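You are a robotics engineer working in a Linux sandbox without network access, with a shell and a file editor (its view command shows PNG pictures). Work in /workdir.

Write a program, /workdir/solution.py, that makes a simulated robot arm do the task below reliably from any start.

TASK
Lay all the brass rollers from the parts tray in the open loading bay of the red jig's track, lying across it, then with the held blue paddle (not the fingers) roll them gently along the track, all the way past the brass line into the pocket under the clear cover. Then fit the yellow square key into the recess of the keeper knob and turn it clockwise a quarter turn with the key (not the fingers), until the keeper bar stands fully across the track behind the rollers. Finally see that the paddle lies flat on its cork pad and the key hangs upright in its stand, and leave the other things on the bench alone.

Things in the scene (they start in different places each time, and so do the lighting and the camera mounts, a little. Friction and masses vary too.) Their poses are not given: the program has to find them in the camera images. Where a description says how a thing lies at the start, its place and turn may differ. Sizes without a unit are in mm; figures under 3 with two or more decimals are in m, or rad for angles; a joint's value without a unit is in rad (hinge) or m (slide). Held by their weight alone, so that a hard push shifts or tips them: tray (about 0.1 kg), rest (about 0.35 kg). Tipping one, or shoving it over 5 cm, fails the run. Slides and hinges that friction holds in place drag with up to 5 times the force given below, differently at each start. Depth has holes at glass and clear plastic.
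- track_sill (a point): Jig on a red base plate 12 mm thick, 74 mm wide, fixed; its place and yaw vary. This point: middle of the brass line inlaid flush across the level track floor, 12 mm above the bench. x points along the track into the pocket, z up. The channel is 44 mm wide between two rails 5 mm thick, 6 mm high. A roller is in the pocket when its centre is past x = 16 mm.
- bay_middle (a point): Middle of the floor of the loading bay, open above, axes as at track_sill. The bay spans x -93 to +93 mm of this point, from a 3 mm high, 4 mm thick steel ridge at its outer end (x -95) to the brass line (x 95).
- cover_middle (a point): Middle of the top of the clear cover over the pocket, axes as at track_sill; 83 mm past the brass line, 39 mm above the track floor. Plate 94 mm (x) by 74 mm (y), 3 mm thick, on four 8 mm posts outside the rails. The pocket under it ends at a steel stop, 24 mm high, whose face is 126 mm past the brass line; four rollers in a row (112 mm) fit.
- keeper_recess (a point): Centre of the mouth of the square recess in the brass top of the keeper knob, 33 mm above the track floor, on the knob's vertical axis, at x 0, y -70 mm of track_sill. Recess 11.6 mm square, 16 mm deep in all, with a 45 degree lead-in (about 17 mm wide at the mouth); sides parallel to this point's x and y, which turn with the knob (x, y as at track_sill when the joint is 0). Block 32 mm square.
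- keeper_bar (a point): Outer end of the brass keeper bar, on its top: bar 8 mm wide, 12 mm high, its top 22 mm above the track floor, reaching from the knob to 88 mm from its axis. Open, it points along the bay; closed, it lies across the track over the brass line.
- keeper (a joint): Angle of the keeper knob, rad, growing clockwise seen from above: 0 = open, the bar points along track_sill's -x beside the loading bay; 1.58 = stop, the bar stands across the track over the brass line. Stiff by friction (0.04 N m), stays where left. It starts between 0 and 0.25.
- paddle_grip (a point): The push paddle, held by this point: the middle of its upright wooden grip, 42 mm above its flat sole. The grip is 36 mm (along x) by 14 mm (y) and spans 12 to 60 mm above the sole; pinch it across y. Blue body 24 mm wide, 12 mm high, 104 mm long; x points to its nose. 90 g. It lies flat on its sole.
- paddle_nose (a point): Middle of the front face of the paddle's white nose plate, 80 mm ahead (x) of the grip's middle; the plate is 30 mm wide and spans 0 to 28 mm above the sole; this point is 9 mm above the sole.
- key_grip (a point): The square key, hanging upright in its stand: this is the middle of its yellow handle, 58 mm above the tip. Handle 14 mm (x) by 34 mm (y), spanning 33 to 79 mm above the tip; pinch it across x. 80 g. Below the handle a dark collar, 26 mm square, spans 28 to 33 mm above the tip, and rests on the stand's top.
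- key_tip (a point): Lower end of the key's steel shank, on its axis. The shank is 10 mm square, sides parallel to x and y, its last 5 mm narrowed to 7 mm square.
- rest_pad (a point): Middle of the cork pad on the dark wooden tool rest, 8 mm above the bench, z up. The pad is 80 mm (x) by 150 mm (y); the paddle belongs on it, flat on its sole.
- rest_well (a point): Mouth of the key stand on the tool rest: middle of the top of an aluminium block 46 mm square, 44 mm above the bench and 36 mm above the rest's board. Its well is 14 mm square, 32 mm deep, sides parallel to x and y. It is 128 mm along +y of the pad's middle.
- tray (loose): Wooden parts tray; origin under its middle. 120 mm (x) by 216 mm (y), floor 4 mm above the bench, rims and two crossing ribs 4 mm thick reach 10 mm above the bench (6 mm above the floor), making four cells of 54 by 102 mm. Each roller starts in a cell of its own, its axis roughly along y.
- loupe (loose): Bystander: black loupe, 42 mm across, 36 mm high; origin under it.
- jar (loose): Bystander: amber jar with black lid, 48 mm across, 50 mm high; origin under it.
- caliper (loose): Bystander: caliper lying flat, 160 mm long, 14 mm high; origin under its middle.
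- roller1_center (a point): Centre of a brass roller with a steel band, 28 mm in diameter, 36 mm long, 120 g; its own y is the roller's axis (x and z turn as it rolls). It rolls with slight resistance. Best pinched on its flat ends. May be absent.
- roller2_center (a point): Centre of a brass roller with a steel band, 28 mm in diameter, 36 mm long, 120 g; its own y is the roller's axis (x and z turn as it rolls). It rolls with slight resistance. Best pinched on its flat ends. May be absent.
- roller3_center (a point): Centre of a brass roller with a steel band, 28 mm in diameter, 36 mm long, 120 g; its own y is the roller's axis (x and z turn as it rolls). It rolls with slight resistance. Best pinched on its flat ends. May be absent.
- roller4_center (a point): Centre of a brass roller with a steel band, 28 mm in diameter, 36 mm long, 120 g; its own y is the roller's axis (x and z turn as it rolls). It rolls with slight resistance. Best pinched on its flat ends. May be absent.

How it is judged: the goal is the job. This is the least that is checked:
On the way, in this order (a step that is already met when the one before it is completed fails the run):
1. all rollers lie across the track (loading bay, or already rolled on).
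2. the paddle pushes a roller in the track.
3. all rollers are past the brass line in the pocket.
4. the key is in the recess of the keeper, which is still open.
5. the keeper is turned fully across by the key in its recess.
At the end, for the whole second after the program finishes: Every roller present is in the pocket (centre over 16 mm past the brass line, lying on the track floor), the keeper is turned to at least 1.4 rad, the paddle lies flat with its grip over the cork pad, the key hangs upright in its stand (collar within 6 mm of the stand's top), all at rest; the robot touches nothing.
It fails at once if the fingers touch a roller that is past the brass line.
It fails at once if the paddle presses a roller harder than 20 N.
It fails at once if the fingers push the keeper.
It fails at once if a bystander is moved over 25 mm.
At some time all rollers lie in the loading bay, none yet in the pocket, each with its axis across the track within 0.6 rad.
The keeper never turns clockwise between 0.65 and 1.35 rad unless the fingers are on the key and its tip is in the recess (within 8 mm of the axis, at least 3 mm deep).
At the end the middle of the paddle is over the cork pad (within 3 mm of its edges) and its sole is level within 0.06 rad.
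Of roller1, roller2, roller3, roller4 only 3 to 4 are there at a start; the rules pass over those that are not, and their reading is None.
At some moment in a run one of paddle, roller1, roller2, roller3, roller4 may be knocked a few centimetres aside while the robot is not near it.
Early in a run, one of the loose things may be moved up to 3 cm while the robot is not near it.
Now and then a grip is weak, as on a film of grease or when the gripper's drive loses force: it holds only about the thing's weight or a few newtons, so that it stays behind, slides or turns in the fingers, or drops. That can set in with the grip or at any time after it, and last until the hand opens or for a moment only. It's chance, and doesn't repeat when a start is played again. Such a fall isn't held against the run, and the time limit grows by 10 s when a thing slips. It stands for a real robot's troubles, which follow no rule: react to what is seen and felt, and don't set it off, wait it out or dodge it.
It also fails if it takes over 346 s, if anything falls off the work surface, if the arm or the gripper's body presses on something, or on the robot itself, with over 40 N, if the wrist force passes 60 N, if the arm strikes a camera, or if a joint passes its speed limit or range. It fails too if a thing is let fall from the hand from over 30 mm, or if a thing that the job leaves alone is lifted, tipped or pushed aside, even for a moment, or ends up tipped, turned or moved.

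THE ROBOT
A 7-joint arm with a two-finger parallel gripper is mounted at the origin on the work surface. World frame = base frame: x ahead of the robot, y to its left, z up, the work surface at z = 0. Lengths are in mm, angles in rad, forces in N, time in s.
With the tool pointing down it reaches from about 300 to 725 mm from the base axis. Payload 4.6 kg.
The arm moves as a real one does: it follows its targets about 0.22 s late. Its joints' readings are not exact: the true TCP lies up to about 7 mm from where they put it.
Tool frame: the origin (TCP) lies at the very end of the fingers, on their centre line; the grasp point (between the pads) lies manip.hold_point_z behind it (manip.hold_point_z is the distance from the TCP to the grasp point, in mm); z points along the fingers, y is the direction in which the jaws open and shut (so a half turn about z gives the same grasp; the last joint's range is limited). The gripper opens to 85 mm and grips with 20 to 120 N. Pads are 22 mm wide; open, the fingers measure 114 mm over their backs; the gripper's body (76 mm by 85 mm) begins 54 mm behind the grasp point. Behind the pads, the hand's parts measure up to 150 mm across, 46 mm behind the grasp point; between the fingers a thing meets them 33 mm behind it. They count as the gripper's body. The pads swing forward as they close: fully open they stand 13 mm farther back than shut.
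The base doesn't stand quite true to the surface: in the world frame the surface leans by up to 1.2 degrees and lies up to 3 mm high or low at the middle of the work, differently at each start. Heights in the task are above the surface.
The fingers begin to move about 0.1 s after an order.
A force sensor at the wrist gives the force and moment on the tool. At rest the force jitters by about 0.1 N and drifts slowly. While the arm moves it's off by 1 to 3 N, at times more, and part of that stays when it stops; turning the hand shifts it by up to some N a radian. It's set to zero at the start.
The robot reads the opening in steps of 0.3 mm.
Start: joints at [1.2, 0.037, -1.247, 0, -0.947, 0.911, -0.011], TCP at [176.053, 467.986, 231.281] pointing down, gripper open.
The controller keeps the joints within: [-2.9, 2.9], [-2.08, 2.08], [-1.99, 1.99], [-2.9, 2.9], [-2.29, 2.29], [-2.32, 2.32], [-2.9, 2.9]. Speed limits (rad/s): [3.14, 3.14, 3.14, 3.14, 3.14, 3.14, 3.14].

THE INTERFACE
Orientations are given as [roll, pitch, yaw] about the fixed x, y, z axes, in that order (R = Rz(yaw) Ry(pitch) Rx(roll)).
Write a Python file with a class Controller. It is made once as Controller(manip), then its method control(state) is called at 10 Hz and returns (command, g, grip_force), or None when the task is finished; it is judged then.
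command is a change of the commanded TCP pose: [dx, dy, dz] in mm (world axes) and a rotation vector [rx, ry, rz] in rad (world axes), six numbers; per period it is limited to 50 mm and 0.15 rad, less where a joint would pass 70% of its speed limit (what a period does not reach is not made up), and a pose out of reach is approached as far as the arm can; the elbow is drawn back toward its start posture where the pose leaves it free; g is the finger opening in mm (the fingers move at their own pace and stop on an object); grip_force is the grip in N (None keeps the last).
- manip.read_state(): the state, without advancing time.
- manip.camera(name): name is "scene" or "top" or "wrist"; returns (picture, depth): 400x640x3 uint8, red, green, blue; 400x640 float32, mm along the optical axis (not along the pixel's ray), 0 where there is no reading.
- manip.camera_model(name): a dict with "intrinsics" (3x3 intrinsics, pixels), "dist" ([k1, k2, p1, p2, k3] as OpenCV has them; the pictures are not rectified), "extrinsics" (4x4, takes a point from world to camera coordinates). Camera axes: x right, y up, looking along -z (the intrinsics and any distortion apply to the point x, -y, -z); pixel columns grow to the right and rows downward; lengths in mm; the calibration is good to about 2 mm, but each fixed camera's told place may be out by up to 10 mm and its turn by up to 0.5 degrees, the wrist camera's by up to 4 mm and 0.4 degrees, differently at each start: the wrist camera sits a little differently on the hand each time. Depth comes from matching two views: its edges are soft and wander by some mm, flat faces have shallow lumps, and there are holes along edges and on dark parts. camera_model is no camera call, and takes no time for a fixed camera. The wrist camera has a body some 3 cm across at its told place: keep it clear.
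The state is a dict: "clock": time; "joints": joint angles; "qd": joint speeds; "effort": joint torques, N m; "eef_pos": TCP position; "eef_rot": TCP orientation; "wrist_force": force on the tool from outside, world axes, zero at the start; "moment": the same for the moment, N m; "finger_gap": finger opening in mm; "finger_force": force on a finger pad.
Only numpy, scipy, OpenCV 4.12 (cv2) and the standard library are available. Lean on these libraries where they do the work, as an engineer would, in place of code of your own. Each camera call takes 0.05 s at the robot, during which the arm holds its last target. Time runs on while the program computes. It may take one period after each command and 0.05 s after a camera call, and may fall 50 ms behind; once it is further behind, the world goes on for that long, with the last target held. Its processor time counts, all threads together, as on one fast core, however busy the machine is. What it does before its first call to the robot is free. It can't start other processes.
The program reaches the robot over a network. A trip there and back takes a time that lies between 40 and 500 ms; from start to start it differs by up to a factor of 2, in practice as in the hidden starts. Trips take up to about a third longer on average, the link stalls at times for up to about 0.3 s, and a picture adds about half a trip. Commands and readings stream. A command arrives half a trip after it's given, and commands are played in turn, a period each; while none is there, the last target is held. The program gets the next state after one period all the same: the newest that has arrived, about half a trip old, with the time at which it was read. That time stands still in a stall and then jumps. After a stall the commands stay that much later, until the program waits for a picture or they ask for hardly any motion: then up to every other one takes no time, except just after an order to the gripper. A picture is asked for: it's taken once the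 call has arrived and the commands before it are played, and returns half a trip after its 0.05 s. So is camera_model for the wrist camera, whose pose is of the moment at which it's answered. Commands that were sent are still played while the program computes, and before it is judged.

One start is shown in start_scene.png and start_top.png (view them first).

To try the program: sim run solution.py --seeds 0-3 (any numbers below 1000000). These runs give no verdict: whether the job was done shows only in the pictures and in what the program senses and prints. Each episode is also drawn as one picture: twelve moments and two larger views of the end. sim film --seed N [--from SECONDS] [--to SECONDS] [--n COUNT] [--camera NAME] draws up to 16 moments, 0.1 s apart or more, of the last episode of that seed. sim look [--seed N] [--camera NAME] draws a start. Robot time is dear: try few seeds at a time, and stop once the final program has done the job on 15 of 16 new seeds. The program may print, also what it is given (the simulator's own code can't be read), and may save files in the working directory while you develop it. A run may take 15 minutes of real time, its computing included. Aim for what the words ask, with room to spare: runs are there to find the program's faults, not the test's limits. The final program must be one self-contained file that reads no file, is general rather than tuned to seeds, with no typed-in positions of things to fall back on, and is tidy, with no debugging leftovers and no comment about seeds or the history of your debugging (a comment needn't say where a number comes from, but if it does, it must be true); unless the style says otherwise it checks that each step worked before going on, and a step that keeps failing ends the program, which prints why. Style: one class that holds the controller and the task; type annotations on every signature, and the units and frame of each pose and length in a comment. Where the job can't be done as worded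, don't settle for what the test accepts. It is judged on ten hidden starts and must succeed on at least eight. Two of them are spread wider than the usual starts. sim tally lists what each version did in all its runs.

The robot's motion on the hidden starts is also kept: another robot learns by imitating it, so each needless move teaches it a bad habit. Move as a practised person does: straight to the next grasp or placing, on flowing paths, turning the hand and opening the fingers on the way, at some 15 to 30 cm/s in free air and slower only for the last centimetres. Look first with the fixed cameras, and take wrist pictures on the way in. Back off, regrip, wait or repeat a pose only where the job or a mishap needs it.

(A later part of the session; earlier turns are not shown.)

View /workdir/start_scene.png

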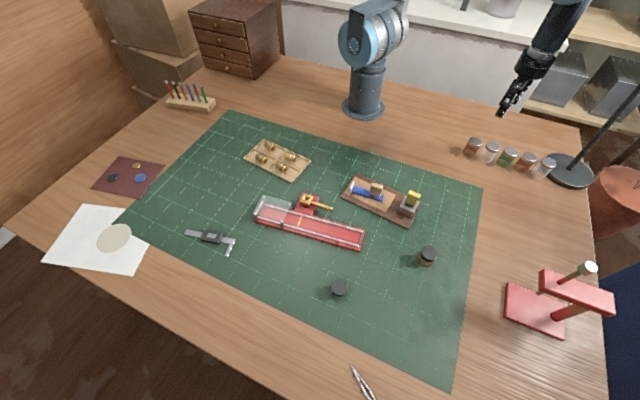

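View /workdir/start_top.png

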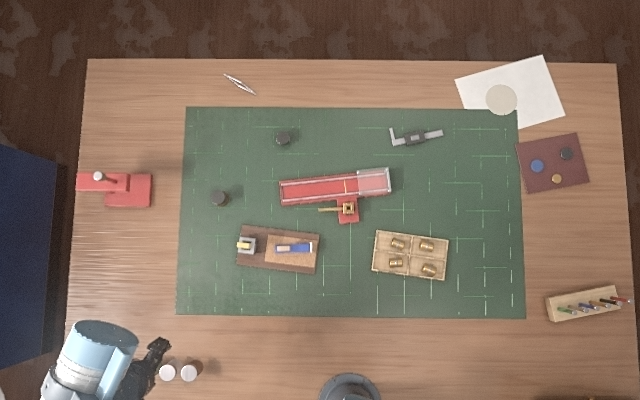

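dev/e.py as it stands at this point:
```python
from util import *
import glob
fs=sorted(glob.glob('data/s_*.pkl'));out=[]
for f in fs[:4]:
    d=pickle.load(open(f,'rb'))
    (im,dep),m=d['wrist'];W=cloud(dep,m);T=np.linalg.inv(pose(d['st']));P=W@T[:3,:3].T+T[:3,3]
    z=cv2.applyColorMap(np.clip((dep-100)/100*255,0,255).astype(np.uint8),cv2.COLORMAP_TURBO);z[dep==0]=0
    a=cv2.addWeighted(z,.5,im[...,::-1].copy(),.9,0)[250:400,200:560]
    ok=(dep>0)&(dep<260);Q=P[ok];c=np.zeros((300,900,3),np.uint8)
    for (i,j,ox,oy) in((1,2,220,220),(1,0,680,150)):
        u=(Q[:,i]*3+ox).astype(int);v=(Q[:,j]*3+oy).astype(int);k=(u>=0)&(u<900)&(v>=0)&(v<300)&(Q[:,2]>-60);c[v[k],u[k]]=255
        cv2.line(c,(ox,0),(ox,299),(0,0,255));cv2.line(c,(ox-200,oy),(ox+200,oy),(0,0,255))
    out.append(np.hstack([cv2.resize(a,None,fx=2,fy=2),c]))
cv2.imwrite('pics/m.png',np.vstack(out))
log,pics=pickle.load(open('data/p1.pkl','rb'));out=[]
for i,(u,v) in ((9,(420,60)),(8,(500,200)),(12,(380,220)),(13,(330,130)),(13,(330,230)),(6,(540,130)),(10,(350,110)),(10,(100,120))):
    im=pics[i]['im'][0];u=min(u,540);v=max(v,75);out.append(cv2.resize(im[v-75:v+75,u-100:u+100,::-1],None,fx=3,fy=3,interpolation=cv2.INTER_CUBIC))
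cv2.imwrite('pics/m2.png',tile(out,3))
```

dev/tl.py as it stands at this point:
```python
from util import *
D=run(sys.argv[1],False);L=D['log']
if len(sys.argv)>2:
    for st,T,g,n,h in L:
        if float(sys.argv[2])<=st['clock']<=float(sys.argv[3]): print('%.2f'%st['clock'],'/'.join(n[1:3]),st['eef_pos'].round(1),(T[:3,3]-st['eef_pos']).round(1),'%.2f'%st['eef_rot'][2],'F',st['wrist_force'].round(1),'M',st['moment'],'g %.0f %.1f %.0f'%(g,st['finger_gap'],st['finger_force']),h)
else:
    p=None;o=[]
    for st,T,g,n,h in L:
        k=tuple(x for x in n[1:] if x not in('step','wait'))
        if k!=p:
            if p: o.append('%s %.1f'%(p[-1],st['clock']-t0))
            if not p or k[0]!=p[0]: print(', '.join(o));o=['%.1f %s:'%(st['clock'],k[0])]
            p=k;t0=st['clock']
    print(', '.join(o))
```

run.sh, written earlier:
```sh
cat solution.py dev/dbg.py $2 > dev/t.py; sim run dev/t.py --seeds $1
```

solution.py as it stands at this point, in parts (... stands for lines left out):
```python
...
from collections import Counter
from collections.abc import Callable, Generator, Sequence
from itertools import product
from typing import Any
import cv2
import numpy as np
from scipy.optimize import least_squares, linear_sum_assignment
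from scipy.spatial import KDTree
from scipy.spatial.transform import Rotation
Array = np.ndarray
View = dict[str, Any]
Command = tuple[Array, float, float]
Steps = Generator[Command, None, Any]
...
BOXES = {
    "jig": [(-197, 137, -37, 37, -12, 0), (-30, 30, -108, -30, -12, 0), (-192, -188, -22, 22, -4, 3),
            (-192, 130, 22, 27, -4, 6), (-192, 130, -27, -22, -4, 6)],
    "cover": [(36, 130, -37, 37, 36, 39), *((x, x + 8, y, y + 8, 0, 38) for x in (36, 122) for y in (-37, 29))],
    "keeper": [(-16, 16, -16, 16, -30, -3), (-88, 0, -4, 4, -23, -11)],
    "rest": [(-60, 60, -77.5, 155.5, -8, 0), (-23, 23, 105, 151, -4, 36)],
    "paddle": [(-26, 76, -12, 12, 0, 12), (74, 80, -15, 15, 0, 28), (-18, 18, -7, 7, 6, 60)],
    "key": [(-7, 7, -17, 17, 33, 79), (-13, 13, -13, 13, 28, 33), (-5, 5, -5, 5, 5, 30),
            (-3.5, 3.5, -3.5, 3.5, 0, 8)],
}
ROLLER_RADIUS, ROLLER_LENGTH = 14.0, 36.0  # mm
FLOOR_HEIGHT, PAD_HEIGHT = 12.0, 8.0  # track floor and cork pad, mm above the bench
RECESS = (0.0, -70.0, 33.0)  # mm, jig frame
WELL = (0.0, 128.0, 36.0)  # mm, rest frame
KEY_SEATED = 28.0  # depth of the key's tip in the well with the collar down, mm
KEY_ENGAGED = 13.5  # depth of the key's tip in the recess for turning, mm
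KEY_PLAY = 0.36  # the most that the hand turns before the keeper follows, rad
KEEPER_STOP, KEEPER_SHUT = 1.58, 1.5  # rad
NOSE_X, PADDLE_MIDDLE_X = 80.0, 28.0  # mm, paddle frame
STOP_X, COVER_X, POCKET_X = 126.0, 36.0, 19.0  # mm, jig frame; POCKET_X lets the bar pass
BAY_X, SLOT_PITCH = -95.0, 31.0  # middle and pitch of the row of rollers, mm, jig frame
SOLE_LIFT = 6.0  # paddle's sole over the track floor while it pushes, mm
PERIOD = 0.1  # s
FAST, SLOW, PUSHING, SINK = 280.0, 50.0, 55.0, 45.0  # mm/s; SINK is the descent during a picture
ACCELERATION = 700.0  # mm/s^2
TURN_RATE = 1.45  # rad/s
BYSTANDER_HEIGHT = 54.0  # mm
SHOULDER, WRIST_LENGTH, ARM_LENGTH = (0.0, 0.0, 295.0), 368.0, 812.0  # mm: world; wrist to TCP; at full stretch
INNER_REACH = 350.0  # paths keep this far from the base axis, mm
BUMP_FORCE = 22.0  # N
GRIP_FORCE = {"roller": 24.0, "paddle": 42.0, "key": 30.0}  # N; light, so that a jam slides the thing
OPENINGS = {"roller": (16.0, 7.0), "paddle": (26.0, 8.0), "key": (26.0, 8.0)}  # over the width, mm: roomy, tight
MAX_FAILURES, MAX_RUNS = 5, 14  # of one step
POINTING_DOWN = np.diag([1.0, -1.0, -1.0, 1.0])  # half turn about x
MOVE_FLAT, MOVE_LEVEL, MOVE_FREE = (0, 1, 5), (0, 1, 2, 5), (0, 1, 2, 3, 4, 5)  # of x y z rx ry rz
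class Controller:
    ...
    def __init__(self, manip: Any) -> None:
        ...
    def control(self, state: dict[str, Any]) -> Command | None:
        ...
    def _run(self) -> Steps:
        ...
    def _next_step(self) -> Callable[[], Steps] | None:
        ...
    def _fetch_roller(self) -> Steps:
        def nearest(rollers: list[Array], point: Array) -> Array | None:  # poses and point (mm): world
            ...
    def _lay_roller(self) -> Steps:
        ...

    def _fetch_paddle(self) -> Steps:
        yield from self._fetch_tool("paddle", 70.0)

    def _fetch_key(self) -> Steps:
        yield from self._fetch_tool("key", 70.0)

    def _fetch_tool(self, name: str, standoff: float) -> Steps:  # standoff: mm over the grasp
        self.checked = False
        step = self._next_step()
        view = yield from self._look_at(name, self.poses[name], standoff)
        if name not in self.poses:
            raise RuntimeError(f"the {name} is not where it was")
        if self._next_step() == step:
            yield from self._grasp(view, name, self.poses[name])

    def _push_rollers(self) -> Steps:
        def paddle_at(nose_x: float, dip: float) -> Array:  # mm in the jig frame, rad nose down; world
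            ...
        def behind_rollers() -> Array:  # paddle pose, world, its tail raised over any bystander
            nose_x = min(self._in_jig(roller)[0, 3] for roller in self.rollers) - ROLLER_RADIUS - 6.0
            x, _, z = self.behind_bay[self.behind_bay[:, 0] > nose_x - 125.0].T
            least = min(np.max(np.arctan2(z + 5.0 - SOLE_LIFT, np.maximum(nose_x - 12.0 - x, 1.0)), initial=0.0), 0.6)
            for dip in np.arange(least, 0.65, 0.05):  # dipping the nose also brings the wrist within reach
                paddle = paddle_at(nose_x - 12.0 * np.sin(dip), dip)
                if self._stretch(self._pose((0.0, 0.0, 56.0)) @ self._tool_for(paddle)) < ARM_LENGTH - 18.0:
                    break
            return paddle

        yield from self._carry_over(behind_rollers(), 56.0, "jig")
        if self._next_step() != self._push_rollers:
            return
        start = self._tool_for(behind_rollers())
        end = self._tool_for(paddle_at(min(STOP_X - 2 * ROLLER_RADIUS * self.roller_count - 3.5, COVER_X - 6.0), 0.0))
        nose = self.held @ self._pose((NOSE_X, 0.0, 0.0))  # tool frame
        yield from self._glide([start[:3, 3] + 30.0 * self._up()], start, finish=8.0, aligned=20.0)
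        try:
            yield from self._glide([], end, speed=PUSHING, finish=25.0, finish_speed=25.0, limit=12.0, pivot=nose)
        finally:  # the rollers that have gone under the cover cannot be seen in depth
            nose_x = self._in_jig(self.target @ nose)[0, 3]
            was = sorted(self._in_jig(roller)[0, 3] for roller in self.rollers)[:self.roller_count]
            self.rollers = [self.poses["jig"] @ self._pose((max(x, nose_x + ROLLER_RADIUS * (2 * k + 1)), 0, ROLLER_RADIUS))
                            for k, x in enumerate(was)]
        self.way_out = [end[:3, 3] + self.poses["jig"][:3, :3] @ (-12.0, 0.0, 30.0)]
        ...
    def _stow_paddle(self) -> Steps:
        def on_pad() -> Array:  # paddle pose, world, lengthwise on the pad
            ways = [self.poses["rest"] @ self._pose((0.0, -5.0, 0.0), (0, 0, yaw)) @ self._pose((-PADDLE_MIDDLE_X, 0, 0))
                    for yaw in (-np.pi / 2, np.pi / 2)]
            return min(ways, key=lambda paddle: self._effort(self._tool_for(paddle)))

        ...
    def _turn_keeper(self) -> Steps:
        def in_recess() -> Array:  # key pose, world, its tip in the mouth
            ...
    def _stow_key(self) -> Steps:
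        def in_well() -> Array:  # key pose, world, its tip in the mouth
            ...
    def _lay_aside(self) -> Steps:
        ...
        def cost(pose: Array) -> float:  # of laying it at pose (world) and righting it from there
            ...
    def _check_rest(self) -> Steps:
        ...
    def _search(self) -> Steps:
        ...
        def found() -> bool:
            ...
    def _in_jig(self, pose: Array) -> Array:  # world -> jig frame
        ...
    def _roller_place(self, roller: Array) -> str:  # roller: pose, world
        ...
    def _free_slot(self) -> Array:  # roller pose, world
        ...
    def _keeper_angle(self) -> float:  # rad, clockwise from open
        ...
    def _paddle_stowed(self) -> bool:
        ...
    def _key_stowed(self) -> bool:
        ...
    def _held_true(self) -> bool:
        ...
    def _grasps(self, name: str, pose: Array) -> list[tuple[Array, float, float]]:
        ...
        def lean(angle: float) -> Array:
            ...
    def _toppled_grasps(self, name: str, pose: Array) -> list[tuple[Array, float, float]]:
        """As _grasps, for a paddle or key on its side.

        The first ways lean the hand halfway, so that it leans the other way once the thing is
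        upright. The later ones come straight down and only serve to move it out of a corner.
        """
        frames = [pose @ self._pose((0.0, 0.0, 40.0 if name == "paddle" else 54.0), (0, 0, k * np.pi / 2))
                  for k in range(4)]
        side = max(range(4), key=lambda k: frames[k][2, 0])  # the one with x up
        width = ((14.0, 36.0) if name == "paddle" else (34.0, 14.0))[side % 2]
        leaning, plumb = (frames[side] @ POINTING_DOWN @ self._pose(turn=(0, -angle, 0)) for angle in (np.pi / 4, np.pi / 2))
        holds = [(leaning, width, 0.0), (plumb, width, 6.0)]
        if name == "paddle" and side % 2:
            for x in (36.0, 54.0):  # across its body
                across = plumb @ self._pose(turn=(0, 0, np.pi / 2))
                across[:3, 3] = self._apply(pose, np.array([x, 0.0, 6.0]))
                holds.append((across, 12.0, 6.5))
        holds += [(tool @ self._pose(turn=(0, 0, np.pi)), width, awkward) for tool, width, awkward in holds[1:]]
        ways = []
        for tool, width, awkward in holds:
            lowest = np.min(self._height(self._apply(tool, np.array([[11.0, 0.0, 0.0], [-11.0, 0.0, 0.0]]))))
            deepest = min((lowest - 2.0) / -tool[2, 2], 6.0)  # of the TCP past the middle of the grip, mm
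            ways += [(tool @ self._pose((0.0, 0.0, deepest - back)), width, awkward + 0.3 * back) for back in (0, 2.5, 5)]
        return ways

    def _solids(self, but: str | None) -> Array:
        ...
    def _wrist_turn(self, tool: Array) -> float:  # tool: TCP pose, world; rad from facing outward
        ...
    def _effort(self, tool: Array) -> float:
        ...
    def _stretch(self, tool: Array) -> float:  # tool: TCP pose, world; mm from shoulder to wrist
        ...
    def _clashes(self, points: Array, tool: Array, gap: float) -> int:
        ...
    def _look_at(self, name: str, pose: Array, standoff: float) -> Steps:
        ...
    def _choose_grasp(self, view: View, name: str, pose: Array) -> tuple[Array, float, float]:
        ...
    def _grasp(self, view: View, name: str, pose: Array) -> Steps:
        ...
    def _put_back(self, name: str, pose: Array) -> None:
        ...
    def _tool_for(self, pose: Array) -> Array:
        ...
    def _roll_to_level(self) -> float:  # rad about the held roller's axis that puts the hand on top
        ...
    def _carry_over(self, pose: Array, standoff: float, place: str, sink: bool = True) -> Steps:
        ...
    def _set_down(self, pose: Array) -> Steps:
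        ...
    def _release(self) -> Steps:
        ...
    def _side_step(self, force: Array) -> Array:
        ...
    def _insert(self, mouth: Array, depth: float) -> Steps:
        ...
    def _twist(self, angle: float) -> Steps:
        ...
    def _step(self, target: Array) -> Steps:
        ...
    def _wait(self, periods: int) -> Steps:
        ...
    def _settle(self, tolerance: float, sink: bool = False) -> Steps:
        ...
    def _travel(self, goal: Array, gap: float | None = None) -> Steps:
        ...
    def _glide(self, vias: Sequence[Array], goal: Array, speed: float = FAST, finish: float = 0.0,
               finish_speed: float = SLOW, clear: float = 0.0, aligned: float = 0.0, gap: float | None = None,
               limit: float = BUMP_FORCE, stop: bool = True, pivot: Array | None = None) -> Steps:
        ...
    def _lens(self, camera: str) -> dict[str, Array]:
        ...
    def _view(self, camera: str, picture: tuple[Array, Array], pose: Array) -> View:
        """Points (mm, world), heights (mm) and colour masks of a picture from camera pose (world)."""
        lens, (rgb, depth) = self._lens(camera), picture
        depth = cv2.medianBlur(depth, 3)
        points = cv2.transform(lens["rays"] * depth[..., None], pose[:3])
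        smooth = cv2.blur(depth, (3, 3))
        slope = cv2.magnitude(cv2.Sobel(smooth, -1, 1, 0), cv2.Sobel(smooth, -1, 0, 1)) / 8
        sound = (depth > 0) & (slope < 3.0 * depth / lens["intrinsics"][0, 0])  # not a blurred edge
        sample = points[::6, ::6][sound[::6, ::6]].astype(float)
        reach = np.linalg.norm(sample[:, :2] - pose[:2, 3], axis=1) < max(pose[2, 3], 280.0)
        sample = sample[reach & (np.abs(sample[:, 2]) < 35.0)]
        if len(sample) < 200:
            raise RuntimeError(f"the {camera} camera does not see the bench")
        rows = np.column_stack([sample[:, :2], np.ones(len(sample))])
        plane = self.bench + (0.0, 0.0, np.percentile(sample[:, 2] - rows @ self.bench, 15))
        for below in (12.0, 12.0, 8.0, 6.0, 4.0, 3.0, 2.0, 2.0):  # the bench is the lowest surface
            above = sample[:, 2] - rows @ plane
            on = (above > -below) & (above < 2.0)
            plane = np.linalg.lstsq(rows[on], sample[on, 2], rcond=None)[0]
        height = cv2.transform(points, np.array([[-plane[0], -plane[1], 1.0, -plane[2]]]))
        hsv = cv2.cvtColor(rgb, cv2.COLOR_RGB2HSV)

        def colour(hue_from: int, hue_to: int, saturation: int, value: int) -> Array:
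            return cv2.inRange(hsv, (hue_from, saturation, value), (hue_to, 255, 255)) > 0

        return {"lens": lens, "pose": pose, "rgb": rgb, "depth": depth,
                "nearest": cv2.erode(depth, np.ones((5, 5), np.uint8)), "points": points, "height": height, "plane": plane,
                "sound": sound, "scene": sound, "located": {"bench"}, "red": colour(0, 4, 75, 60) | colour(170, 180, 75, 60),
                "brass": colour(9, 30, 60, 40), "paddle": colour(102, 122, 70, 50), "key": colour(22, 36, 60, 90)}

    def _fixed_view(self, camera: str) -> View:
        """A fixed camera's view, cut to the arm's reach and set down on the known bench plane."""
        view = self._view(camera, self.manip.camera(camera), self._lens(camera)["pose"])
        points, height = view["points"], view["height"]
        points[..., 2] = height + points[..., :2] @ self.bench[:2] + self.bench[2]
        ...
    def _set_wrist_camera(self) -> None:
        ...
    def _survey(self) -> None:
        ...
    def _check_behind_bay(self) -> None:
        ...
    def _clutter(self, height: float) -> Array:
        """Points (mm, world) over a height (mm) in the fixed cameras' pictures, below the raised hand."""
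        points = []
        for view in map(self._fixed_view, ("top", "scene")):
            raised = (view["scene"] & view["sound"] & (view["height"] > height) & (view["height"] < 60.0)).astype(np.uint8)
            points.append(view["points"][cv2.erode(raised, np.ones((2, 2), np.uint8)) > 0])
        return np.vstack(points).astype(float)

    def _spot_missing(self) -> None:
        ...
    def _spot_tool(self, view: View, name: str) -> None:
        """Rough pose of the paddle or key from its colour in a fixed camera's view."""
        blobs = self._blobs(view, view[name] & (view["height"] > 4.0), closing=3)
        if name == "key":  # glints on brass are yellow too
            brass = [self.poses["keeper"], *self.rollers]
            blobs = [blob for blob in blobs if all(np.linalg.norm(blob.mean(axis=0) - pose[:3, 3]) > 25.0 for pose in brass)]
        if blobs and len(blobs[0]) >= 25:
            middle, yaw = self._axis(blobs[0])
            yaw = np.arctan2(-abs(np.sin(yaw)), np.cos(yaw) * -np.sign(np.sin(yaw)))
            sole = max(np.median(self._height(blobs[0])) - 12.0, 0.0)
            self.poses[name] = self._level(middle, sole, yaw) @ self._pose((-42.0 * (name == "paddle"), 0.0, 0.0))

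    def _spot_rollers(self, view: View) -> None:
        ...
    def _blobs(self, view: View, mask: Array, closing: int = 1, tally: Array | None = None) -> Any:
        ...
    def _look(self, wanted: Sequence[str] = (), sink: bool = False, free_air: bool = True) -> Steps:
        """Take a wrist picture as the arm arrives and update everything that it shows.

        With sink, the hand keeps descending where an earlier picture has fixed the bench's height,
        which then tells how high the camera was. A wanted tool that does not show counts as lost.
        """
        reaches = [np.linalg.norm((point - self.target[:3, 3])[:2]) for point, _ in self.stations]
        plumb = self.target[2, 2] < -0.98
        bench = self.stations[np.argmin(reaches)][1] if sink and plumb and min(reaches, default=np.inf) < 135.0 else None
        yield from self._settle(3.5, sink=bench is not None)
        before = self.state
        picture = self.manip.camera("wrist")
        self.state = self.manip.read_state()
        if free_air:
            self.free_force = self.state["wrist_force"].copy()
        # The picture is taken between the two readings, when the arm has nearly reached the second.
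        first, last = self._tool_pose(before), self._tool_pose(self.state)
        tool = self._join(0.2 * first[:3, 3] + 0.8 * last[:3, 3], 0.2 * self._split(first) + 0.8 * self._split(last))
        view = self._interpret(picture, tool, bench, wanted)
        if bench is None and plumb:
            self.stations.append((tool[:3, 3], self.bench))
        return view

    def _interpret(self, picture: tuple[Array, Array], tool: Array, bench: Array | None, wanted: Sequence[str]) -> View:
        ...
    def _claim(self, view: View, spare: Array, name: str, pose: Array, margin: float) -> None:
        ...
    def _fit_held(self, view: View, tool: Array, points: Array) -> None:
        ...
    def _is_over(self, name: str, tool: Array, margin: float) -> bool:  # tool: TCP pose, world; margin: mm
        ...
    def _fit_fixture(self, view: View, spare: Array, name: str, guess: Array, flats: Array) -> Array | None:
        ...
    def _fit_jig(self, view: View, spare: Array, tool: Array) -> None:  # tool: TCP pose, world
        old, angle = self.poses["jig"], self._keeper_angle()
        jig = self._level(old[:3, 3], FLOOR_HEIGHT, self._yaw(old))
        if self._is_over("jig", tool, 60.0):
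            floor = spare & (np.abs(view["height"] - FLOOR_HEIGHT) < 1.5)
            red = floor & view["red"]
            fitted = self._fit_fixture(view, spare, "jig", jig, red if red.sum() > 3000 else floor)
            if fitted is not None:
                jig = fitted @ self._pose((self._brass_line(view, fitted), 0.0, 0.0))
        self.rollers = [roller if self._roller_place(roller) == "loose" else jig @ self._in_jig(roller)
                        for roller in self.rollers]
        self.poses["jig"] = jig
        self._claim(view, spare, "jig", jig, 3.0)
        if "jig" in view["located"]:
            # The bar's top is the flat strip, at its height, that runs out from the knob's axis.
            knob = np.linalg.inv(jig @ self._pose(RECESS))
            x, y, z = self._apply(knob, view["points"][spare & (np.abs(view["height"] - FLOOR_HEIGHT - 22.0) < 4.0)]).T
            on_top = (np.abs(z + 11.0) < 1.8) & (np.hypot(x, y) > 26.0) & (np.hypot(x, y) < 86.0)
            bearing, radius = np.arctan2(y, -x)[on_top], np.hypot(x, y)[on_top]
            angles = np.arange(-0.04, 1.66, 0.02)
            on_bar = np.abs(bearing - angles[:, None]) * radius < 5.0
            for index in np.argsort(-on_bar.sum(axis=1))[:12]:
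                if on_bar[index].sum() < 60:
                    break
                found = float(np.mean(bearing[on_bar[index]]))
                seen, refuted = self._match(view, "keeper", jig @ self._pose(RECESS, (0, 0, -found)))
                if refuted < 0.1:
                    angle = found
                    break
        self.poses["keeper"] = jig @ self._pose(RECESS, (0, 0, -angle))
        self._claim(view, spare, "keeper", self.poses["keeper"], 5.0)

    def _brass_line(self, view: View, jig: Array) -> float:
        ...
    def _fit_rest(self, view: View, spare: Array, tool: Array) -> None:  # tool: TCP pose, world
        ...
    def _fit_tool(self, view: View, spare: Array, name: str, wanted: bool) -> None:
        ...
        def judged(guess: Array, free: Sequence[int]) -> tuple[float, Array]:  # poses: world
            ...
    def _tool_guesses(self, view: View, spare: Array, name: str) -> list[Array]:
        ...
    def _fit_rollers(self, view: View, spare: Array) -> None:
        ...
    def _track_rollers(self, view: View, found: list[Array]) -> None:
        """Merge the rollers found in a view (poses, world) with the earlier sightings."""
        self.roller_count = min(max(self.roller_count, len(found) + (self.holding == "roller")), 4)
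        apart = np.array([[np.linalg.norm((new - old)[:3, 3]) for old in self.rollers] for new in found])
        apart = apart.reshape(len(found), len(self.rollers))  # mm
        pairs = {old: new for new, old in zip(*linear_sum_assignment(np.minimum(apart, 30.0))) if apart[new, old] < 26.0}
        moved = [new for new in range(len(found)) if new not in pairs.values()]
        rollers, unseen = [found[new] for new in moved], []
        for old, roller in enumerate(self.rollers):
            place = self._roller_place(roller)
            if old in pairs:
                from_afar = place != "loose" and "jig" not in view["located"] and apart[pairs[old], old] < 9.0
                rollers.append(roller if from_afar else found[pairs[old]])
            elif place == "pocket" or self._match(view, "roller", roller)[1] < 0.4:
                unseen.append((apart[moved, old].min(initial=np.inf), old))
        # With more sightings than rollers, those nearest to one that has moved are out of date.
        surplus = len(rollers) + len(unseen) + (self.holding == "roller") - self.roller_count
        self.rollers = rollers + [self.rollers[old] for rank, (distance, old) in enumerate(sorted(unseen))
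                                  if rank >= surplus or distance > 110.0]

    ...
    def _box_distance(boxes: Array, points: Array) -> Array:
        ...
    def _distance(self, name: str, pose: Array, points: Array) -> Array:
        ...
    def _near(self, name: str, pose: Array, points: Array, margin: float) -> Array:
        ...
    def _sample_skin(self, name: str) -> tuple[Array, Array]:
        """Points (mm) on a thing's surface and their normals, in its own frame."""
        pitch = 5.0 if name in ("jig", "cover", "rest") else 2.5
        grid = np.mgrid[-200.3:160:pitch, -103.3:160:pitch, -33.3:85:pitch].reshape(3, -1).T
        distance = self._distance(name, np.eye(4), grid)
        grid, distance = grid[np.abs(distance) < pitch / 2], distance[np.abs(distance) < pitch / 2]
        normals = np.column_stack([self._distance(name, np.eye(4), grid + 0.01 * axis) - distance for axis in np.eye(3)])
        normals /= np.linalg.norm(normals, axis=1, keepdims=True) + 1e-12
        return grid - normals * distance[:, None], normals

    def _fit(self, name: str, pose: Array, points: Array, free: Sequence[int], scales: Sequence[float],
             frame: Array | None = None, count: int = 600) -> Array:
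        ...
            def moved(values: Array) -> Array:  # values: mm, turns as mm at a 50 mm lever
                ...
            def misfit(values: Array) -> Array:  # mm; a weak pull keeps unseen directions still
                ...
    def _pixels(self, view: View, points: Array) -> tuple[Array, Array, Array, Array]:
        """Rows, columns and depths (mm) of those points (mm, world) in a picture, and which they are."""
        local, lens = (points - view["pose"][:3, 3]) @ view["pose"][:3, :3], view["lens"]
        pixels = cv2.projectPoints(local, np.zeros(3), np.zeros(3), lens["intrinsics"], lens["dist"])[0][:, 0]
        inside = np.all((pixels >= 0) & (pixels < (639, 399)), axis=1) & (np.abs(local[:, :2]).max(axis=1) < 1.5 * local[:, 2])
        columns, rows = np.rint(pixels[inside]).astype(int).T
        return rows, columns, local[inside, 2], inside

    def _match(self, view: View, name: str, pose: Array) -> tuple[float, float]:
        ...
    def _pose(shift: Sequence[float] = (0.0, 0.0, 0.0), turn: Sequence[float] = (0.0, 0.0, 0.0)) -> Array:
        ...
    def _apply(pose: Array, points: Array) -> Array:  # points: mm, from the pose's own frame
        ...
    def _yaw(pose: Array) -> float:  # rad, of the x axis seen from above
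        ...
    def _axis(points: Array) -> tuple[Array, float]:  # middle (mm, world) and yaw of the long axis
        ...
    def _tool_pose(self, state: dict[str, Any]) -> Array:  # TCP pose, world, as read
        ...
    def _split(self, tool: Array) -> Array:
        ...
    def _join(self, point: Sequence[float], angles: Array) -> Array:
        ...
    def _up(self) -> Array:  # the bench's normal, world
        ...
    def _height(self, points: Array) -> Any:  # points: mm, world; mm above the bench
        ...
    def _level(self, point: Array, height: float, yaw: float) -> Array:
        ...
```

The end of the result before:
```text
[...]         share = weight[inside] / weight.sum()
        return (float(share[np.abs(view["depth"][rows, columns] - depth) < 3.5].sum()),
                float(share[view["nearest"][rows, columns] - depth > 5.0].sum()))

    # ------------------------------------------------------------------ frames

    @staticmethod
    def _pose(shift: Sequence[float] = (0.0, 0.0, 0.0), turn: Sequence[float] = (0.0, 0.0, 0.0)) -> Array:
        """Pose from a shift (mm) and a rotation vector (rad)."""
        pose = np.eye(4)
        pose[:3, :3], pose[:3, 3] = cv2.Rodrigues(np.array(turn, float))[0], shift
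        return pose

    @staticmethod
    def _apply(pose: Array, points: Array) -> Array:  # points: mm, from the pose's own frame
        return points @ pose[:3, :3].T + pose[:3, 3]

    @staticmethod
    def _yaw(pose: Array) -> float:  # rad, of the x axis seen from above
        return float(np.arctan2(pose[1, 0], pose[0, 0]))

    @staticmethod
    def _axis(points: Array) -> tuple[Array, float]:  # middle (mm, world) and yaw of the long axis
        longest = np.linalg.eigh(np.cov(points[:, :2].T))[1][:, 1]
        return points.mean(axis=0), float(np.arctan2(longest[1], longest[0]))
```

```bash
cd /workdir && sed -n 1200,1230p solution.py; awk 'length>120{print FILENAME": "FNR": "length}' solution.py; cat dev/dbg.py; cat dev/inj.py; cat dev/ed.py; sim --help; sim tally --help; ls data | head -50; ls pics | head -80
```

```text

    def _tool_pose(self, state: dict[str, Any]) -> Array:  # TCP pose, world, as read
        return self._pose(state["eef_pos"], Rotation.from_euler("xyz", state["eef_rot"]).as_rotvec())

    def _split(self, tool: Array) -> Array:
        """Tilt about world x and y, and yaw (rad) of a TCP pose (world) from pointing down."""
        upright = tool @ POINTING_DOWN
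        axis = np.cross((0.0, 0.0, 1.0), upright[:3, 2])
        tilt = axis * np.arctan2(np.linalg.norm(axis), upright[2, 2]) / max(np.linalg.norm(axis), 1e-12)
        return np.array([tilt[0], tilt[1], self._yaw(self._pose(turn=-tilt) @ upright)])

    def _join(self, point: Sequence[float], angles: Array) -> Array:
        """TCP pose (world) at a point (mm, world), with angles as _split gives them."""
        return self._pose(point, (*angles[:2], 0.0)) @ self._pose(turn=(0, 0, angles[2])) @ POINTING_DOWN

    def _up(self) -> Array:  # the bench's normal, world
        normal = np.array([-self.bench[0], -self.bench[1], 1.0])
        return normal / np.linalg.norm(normal)

    def _height(self, points: Array) -> Any:  # points: mm, world; mm above the bench
        return points[..., 2] - points[..., :2] @ self.bench[:2] - self.bench[2]

    def _level(self, point: Array, height: float, yaw: float) -> Array:
        """Pose (world) square to the bench, at a point's x and y (mm, world) and a height (mm)."""
        z = point[:2] @ self.bench[:2] + self.bench[2] + height
        return self._pose((*point[:2], z), (self.bench[1], -self.bench[0], 0.0)) @ self._pose(turn=(0, 0, yaw))
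solution.py: 211: 124
solution.py: 220: 121
solution.py: 384: 125
solution.py: 396: 122
solution.py: 721: 123
solution.py: 722: 125
solution.py: 802: 123
solution.py: 820: 125
solution.py: 858: 121
solution.py: 932: 123
solution.py: 1081: 121
solution.py: 1129: 121
solution.py: 1164: 127

import pickle as _pk, time as _tm, os as _os
_Base=Controller
class Controller(_Base):
    def __init__(s,m):
        super().__init__(m); s.rec=[]; s.log=[]; s.nrec=0; s.nlog=0; s.tag=None; s.last=None
        cam=m.camera; outer=s
        class M:
            hold_point_z=m.hold_point_z
            read_state=staticmethod(m.read_state); camera_model=staticmethod(m.camera_model)
            @staticmethod
            def camera(n):
                p=cam(n)
                if n!='wrist' or not outer.rec: outer.rec.append(dict(kind=n,pic=p,t=outer.state['clock'],st=outer.state))
                return p
        s.manip=M
    def snap(s): return dict(poses={k:v.copy() for k,v in s.poses.items()},rollers=list(s.rollers),holding=s.holding,held=s.held.copy(),bench=s.bench.copy(),mount=s.mount.copy(),roller_count=s.roller_count,state=s.state,target=s.target,held_width=s.held_width)
    def _interpret(s,picture,tool,*a,**k):
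        r=dict(kind='look',pic=picture,tool=tool,pre=s.snap(),t=s.state['clock'],step=s.stepname(),args=a); s.rec.append(r);t=_tm.process_time()
        v=super()._interpret(picture,tool,*a,**k); r['post']=s.snap(); r['cpu']=_tm.process_time()-t
        return v
    def stepname(s):
        g=s.job;n=[]
        while g is not None and hasattr(g,'gi_code'): n.append(g.gi_code.co_name[1:]); g=g.gi_yieldfrom
        if len(n)>1: s.last=n
        return s.last
    def save(s):
        k='/workdir/data/r_%d'%abs(s.lenses['top']['extrinsics'][0,3]*100)
        if not s.nlog:
            _os.makedirs(k,exist_ok=True)
            for f in _os.listdir(k): _os.remove(k+'/'+f)
        for r in s.rec[s.nrec:]:
            _pk.dump(r,open(k+'/rec%03d'%s.nrec,'wb')); r['pic']=None; s.nrec+=1
            _pk.dump({n:{a:b for a,b in l.items() if a!='rays'} for n,l in s.lenses.items()},open(k+'/lenses','wb'))
        with open(k+'/log','ab') as f: _pk.dump(s.log[-1],f)
        s.nlog+=1
    def control(s,st):
        try: r=super().control(st)
        except Exception:
            import traceback;print(traceback.format_exc());r=None
        s.log.append((st,s.target,s.gap,s.stepname(),s.holding))
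        if len(s.log)==1: print('log','%d'%abs(s.lenses['top']['extrinsics'][0,3]*100))
        s.save()
        return r

_Dbg=Controller
class Controller(_Dbg):
    def __init__(s,m):
        super().__init__(m); s.plan=eval(open('/workdir/dev/plan.txt').read()); s.cnt=0; s.cur=None; s.opening=0; s.seen={}
    def control(s,st):
        r=super().control(st)
        if r is None: return r
        n=s.last[1] if s.last else None
        if n!=s.cur: s.cur=n; s.cnt=0; s.seen[n]=s.seen.get(n,0)+1
        s.cnt+=1
        if (n,s.seen[n],s.cnt) in s.plan: s.opening=3; print('INJECT',n,round(st['clock'],1),st['eef_pos'].round())
        if s.opening: s.opening-=1; return r[0],s.held_width+5,r[2]
        return r
s=open('/workdir/solution.py').read()
def rep(a,b):
    global s
    assert s.count(a)>=1,a
    s=s.replace(a,b)
def between(a,b,new):
    global s
    i=s.index(a);j=s.index(b,i);s=s[:i]+new+s[j:]
def done(): open('/workdir/solution.py','w').write(s)
usage: sim [-h] {run,look,film,tally} ...

positional arguments:
  {run,look,film,tally}

options:
  -h, --help            show this help message and exit
usage: sim tally [-h] [program]

positional arguments:
  program

options:
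  -h, --help  show this help message and exit
p1.pkl
r_3861
r_4639
r_5614
r_5787
r_6419
r_6565
r_7101
r_7668
r_7688
r_8014
r_8228
s_3723.5.pkl
s_3861.1.pkl
s_4640.0.pkl
s_4800.4.pkl
s_5615.0.pkl
s_5787.8.pkl
s_6420.0.pkl
s_6566.0.pkl
s_7101.2.pkl
s_7153.2.pkl
s_7641.9.pkl
s_7668.5.pkl
s_7688.1.pkl
s_7906.3.pkl
s_8014.2.pkl
s_8228.9.pkl
start0.pkl
film_21_10.png
film_21_11.png
film_21_12.png
film_22_10.png
film_26_11.png
film_26_12.png
film_26_13.png
film_26_14.png
film_29_12.png
film_29_13.png
film_29_14.png
film_2_1.png
film_33_15.png
film_33_16.png
film_33_17.png
film_33_18.png
film_35_19.png
film_35_20.png
film_37_19.png
film_37_20.png
film_38_21.png
film_39_22.png
look_1.png
look_2.png
look_3.png
look_4.png
look_5.png
look_6.png
look_7.png
m.png
m2.png
m3.png
part_0_13.png
part_1_14.png
part_2_14.png
```

```bash
cd /workdir && cat > /tmp/e.py <<'EOF'
exec(open('/workdir/dev/ed.py').read())
rep('''self._fetch_tool("paddle", 70.0)''','''self._fetch_tool("paddle")''')
rep('''self._fetch_tool("key", 70.0)''','''self._fetch_tool("key")''')
rep('''name: str, standoff: float) -> Steps:  # standoff: mm over the grasp
        self.checked''','''name: str) -> Steps:
        self.checked''')
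rep('''self._look_at(name, self.poses[name], standoff)''','''self._look_at(name, self.poses[name], 70.0)''')
rep('''            self.rollers = [self.poses["jig"] @ self._pose((max(x, nose_x + ROLLER_RADIUS * (2 * k + 1)), 0, ROLLER_RADIUS))
                            for k, x in enumerate(was)]
''','''            now = [max(x, nose_x + ROLLER_RADIUS * (2 * k + 1)) for k, x in enumerate(was)]
            self.rollers = [self.poses["jig"] @ self._pose((x, 0.0, ROLLER_RADIUS)) for x in now]
''')
rep('''            ways = [self.poses["rest"] @ self._pose((0.0, -5.0, 0.0), (0, 0, yaw)) @ self._pose((-PADDLE_MIDDLE_X, 0, 0))
                    for yaw in (-np.pi / 2, np.pi / 2)]
''','''            middle, back = self.poses["rest"] @ self._pose((0.0, -5.0, 0.0)), self._pose((-PADDLE_MIDDLE_X, 0, 0))
            ways = [middle @ self._pose(turn=(0, 0, yaw)) @ back for yaw in (-np.pi / 2, np.pi / 2)]
''')
rep('''        leaning, plumb = (frames[side] @ POINTING_DOWN @ self._pose(turn=(0, -angle, 0)) for angle in (np.pi / 4, np.pi / 2))
''','''        leaning, plumb = (frames[side] @ POINTING_DOWN @ self._pose(turn=(0, -angle, 0))
                          for angle in (np.pi / 4, np.pi / 2))
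''')
rep('''            ways += [(tool @ self._pose((0.0, 0.0, deepest - back)), width, awkward + 0.3 * back) for back in (0, 2.5, 5)]
''','''            ways += [(tool @ self._pose((0.0, 0.0, deepest - back)), width, awkward + 0.3 * back)
                     for back in (0.0, 2.5, 5.0)]
''')
rep('''        return {"lens": lens, "pose": pose, "rgb": rgb, "depth": depth,
                "nearest": cv2.erode(depth, np.ones((5, 5), np.uint8)), "points": points, "height": height, "plane": plane,
                "sound": sound, "scene": sound, "located": {"bench"}, "red": colour(0, 4, 75, 60) | colour(170, 180, 75, 60),
                "brass": colour(9, 30, 60, 40), "paddle": colour(102, 122, 70, 50), "key": colour(22, 36, 60, 90)}
''','''        return {"lens": lens, "pose": pose, "rgb": rgb, "depth": depth, "points": points, "height": height,
                "nearest": cv2.erode(depth, np.ones((5, 5), np.uint8)), "plane": plane, "sound": sound,
                "scene": sound, "located": {"bench"}, "red": colour(0, 4, 75, 60) | colour(170, 180, 75, 60),
                "brass": colour(9, 30, 60, 40), "paddle": colour(102, 122, 70, 50), "key": colour(22, 36, 60, 90)}
''')
rep('''            raised = (view["scene"] & view["sound"] & (view["height"] > height) & (view["height"] < 60.0)).astype(np.uint8)
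            points.append(view["points"][cv2.erode(raised, np.ones((2, 2), np.uint8)) > 0])
''','''            raised = view["scene"] & view["sound"] & (view["height"] > height) & (view["height"] < 60.0)
            points.append(view["points"][cv2.erode(raised.astype(np.uint8), np.ones((2, 2), np.uint8)) > 0])
''')
rep('''            brass = [self.poses["keeper"], *self.rollers]
            blobs = [blob for blob in blobs if all(np.linalg.norm(blob.mean(axis=0) - pose[:3, 3]) > 25.0 for pose in brass)]
''','''            brass = np.array([self.poses["keeper"], *self.rollers])[:, :3, 3]
            blobs = [blob for blob in blobs if np.linalg.norm(brass - blob.mean(axis=0), axis=1).min() > 25.0]
''')
rep('''        plumb = self.target[2, 2] < -0.98
        bench = self.stations[np.argmin(reaches)][1] if sink and plumb and min(reaches, default=np.inf) < 135.0 else None
''','''        plumb, charted = self.target[2, 2] < -0.98, min(reaches, default=np.inf) < 135.0
        bench = self.stations[np.argmin(reaches)][1] if sink and plumb and charted else None
''')
rep('''            x, y, z = self._apply(knob, view["points"][spare & (np.abs(view["height"] - FLOOR_HEIGHT - 22.0) < 4.0)]).T
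''','''            x, y, z = self._apply(knob, view["points"][spare & (np.abs(view["height"] - FLOOR_HEIGHT - 22.0) < 4.0)]).T
''')
rep('''        pairs = {old: new for new, old in zip(*linear_sum_assignment(np.minimum(apart, 30.0))) if apart[new, old] < 26.0}
''','''        closest = zip(*linear_sum_assignment(np.minimum(apart, 30.0)))
        pairs = {old: new for new, old in closest if apart[new, old] < 26.0}
''')
rep('''        normals = np.column_stack([self._distance(name, np.eye(4), grid + 0.01 * axis) - distance for axis in np.eye(3)])
''','''        normals = np.array([self._distance(name, np.eye(4), grid + 0.01 * axis) - distance for axis in np.eye(3)]).T
''')
rep('''        inside = np.all((pixels >= 0) & (pixels < (639, 399)), axis=1) & (np.abs(local[:, :2]).max(axis=1) < 1.5 * local[:, 2])
''','''        ahead = np.abs(local[:, :2]).max(axis=1) < 1.5 * local[:, 2]
        inside = ahead & np.all((pixels >= 0) & (pixels < (639, 399)), axis=1)
''')
rep("-103.3:160:pitch","-113.3:160:pitch")
done()
EOF
python3 /tmp/e.py; awk 'length>120{print FILENAME": "FNR": "length": "$0}' solution.py; python3 -m pyflakes solution.py 2>&1 | head; echo "[('push_rollers',1,25),('stow_key',1,1)]" > dev/plan.txt; python3 dev/tl.py 7668 | head -60
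```

```text
solution.py: 934: 123:             if seen > 0.04 and refuted < 0.09 * seen and abs(self._height(pose[:3, 3]) - self._height(guess[:3, 3])) < 3.0:

0.0 fetch_roller:, glide 3.5, settle 0.6, glide 1.2, settle 0.4, grasp 0.5
6.1 lay_roller:, glide 1.8, settle 0.6, glide 1.2, settle 0.4, release 0.4
10.6 fetch_roller:, glide 1.8, settle 0.6, glide 1.1, settle 0.5, grasp 0.5
15.1 lay_roller:, glide 1.9, settle 0.7, glide 1.2, settle 0.4, release 0.4
19.5 fetch_roller:, glide 1.9, settle 0.6, glide 1.0, settle 0.5, grasp 0.5
24.1 lay_roller:, glide 2.0, settle 0.6, glide 1.2, settle 0.4, release 0.4
28.7 fetch_paddle:, glide 1.1, settle 0.5, glide 1.3, settle 0.4, grasp 0.6
32.6 push_rollers:, glide 1.1, settle 0.5, glide 4.6, settle 0.4
39.3 stow_paddle:, glide 1.9, settle 0.5, glide 1.1, settle 0.5, release 0.4
43.6 fetch_key:, glide 2.9, settle 0.6
47.1 fetch_paddle:, glide 3.2, settle 0.8, glide 1.3, settle 0.4, grasp 0.6
53.4 stow_paddle:, glide 1.1, settle 0.6, glide 1.1, settle 0.4, release 0.4
57.0 fetch_key:, glide 1.0, settle 0.5, glide 1.5, settle 0.3, grasp 0.5
60.8 turn_keeper:, glide 1.7, settle 0.6, glide 1.1, insert 1.5, twist 2.2, settle 0.5
68.4 stow_key:, glide 2.1, settle 0.6, glide 0.9, insert 1.8, release 0.4
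74.2 check_rest:, glide 0.9
```

```bash
cd /workdir && cat > /tmp/e.py <<'EOF'
exec(open('/workdir/dev/ed.py').read())
rep('''            if seen > 0.04 and refuted < 0.09 * seen and abs(self._height(pose[:3, 3]) - self._height(guess[:3, 3])) < 3.0:
''','''            if seen > 0.04 and refuted < 0.09 * seen and abs((pose - guess)[:3, 3] @ self._up()) < 3.0:
''')
done()
EOF
python3 /tmp/e.py; echo "[('push_rollers',1,38),('stow_key',1,2)]" > dev/plan.txt; sh run.sh 23-23 dev/inj.py
```

```text
seed 23: ran (85.54 s, 0.57 s of it while the program computed)
  peaks (forces smoothed over 0.04 s; joint_speed as a share of its limit): {'wrist_N': 12.95, 'joint_speed': 0.55}
  printed:
    log 4800
    45.5 s, fetch roller: the roller is not where it was
    51.5 s, search: a roller or a tool is nowhere to be seen
    57.4 s, search: a roller or a tool is nowhere to be seen
    63.2 s, search: a roller or a tool is nowhere to be seen
    72.2 s, fetch roller: the roller is not where it was
    77.6 s, search: a roller or a tool is nowhere to be seen
    83.3 s, search: a roller or a tool is nowhere to be seen
    Stopped: 'search' keeps failing (7 tries, 5 mishaps)
seed 23 drawn, picture: /workdir/pics/film_40_23.png
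1 run
```

```bash
cd /workdir && python3 dev/tl.py 4800; cat dev/rep.py
```

View /workdir/pics/film_40_23.png

```text

0.0 fetch_roller:, glide 3.9, settle 0.6, glide 1.2, settle 0.3, grasp 0.5
6.5 lay_roller:, glide 1.9, settle 0.8, glide 1.3, settle 0.4, release 0.2
11.1 fetch_roller:, glide 1.6, settle 0.9, glide 1.0, settle 0.4, grasp 0.5
15.6 lay_roller:, glide 1.8, settle 0.7, glide 1.1, settle 0.5, release 0.3
19.9 fetch_roller:, glide 2.0, settle 0.6, glide 1.1, settle 0.4, grasp 0.5
24.5 lay_roller:, glide 2.2, settle 0.6, glide 1.1, settle 0.4, release 0.2
29.1 fetch_paddle:, glide 1.4, settle 0.7, glide 1.3, settle 0.4, grasp 0.6
33.5 push_rollers:, glide 1.7, settle 0.6
35.9 stow_paddle:, glide 2.0, settle 0.5, glide 1.1, settle 0.5, release 0.2
40.2 search:, glide 1.0, settle 0.5
41.7 fetch_roller:, glide 2.8, settle 0.5
45.0 search:, glide 1.5, settle 0.5, glide 3.5, settle 0.6, glide 1.7, settle 0.5, glide 3.0, settle 0.6, glide 1.7, settle 0.6, glide 3.0, settle 0.6, glide 1.7, settle 0.5, glide 3.0, settle 0.6
68.6 fetch_roller:, glide 2.4, settle 0.6
71.6 search:, glide 1.3, settle 0.5, glide 2.9, settle 0.7, glide 1.7, settle 0.5, glide 2.9
from off import *
def load(k):
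    D=run(k)
    class F:
        hold_point_z=18.7
        def camera_model(s,n): return {a:b for a,b in D['lenses'][n].items() if a!='pose'}
    return D,solution.Controller(F())
def replay(c,r,redo=True):
    for k,v in r['pre'].items(): setattr(c,k,v.copy() if hasattr(v,'copy') else v)
    v=c._interpret(r['pic'],r['tool'],*r.get('args',(None,('paddle',) if r['step'][1]=='fetch_paddle' else ('key',) if r['step'][1]=='fetch_key' else ('key','paddle') if r['step'][1]=='check_rest' else ())))
    r['tool']=v['pose']@np.linalg.inv(c.mount)
    if not redo:
        for k,x in r['post'].items(): setattr(c,k,x.copy() if hasattr(x,'copy') else x)
    return v
if __name__=='__main__':
    out=[];redo='-o' not in sys.argv;s=2 if '-2' in sys.argv else 1
    for a in sys.argv[1:]:
        if a[0]=='-':continue
        k,*sel=a.split(':');D,c=load(k);L=[r for r in D['rec'] if r['kind']=='look']
        for i in (eval('['+sel[0]+']') if sel else range(len(L))):
            r=L[i];v=replay(c,r,redo);o=draw(r['pic'][0],v,items(c,r['tool']),s)
            cv2.putText(o,f"{k}:{i} t={r['t']:.1f} {r['step'][1]}",(5,15),0,.5,(255,255,255));out.append(o)
            print(k,i,round(r['t'],1),r['step'][1],'cpu',round(r['cpu'],2),'knob',c.poses['keeper'][:3,3],c._in_jig(c.poses['keeper'])[:2,3],round(c._keeper_angle(),3),''.join(c._roller_place(x)[0] for x in c.rollers),{k:round(x,2) for k,x in v.items() if 'score' in k},'held' if c.holding else '',(c.held-r['pre']['held'])[:3,3] if c.holding else '',round(c.held[2,0],3) if c.holding=='paddle' else round(c.held[0,2],3) if c.holding=='key' else '')
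    cv2.imwrite('/workdir/pics/m.png',tile(out,2 if s==2 or len(out)<5 else 3))
```

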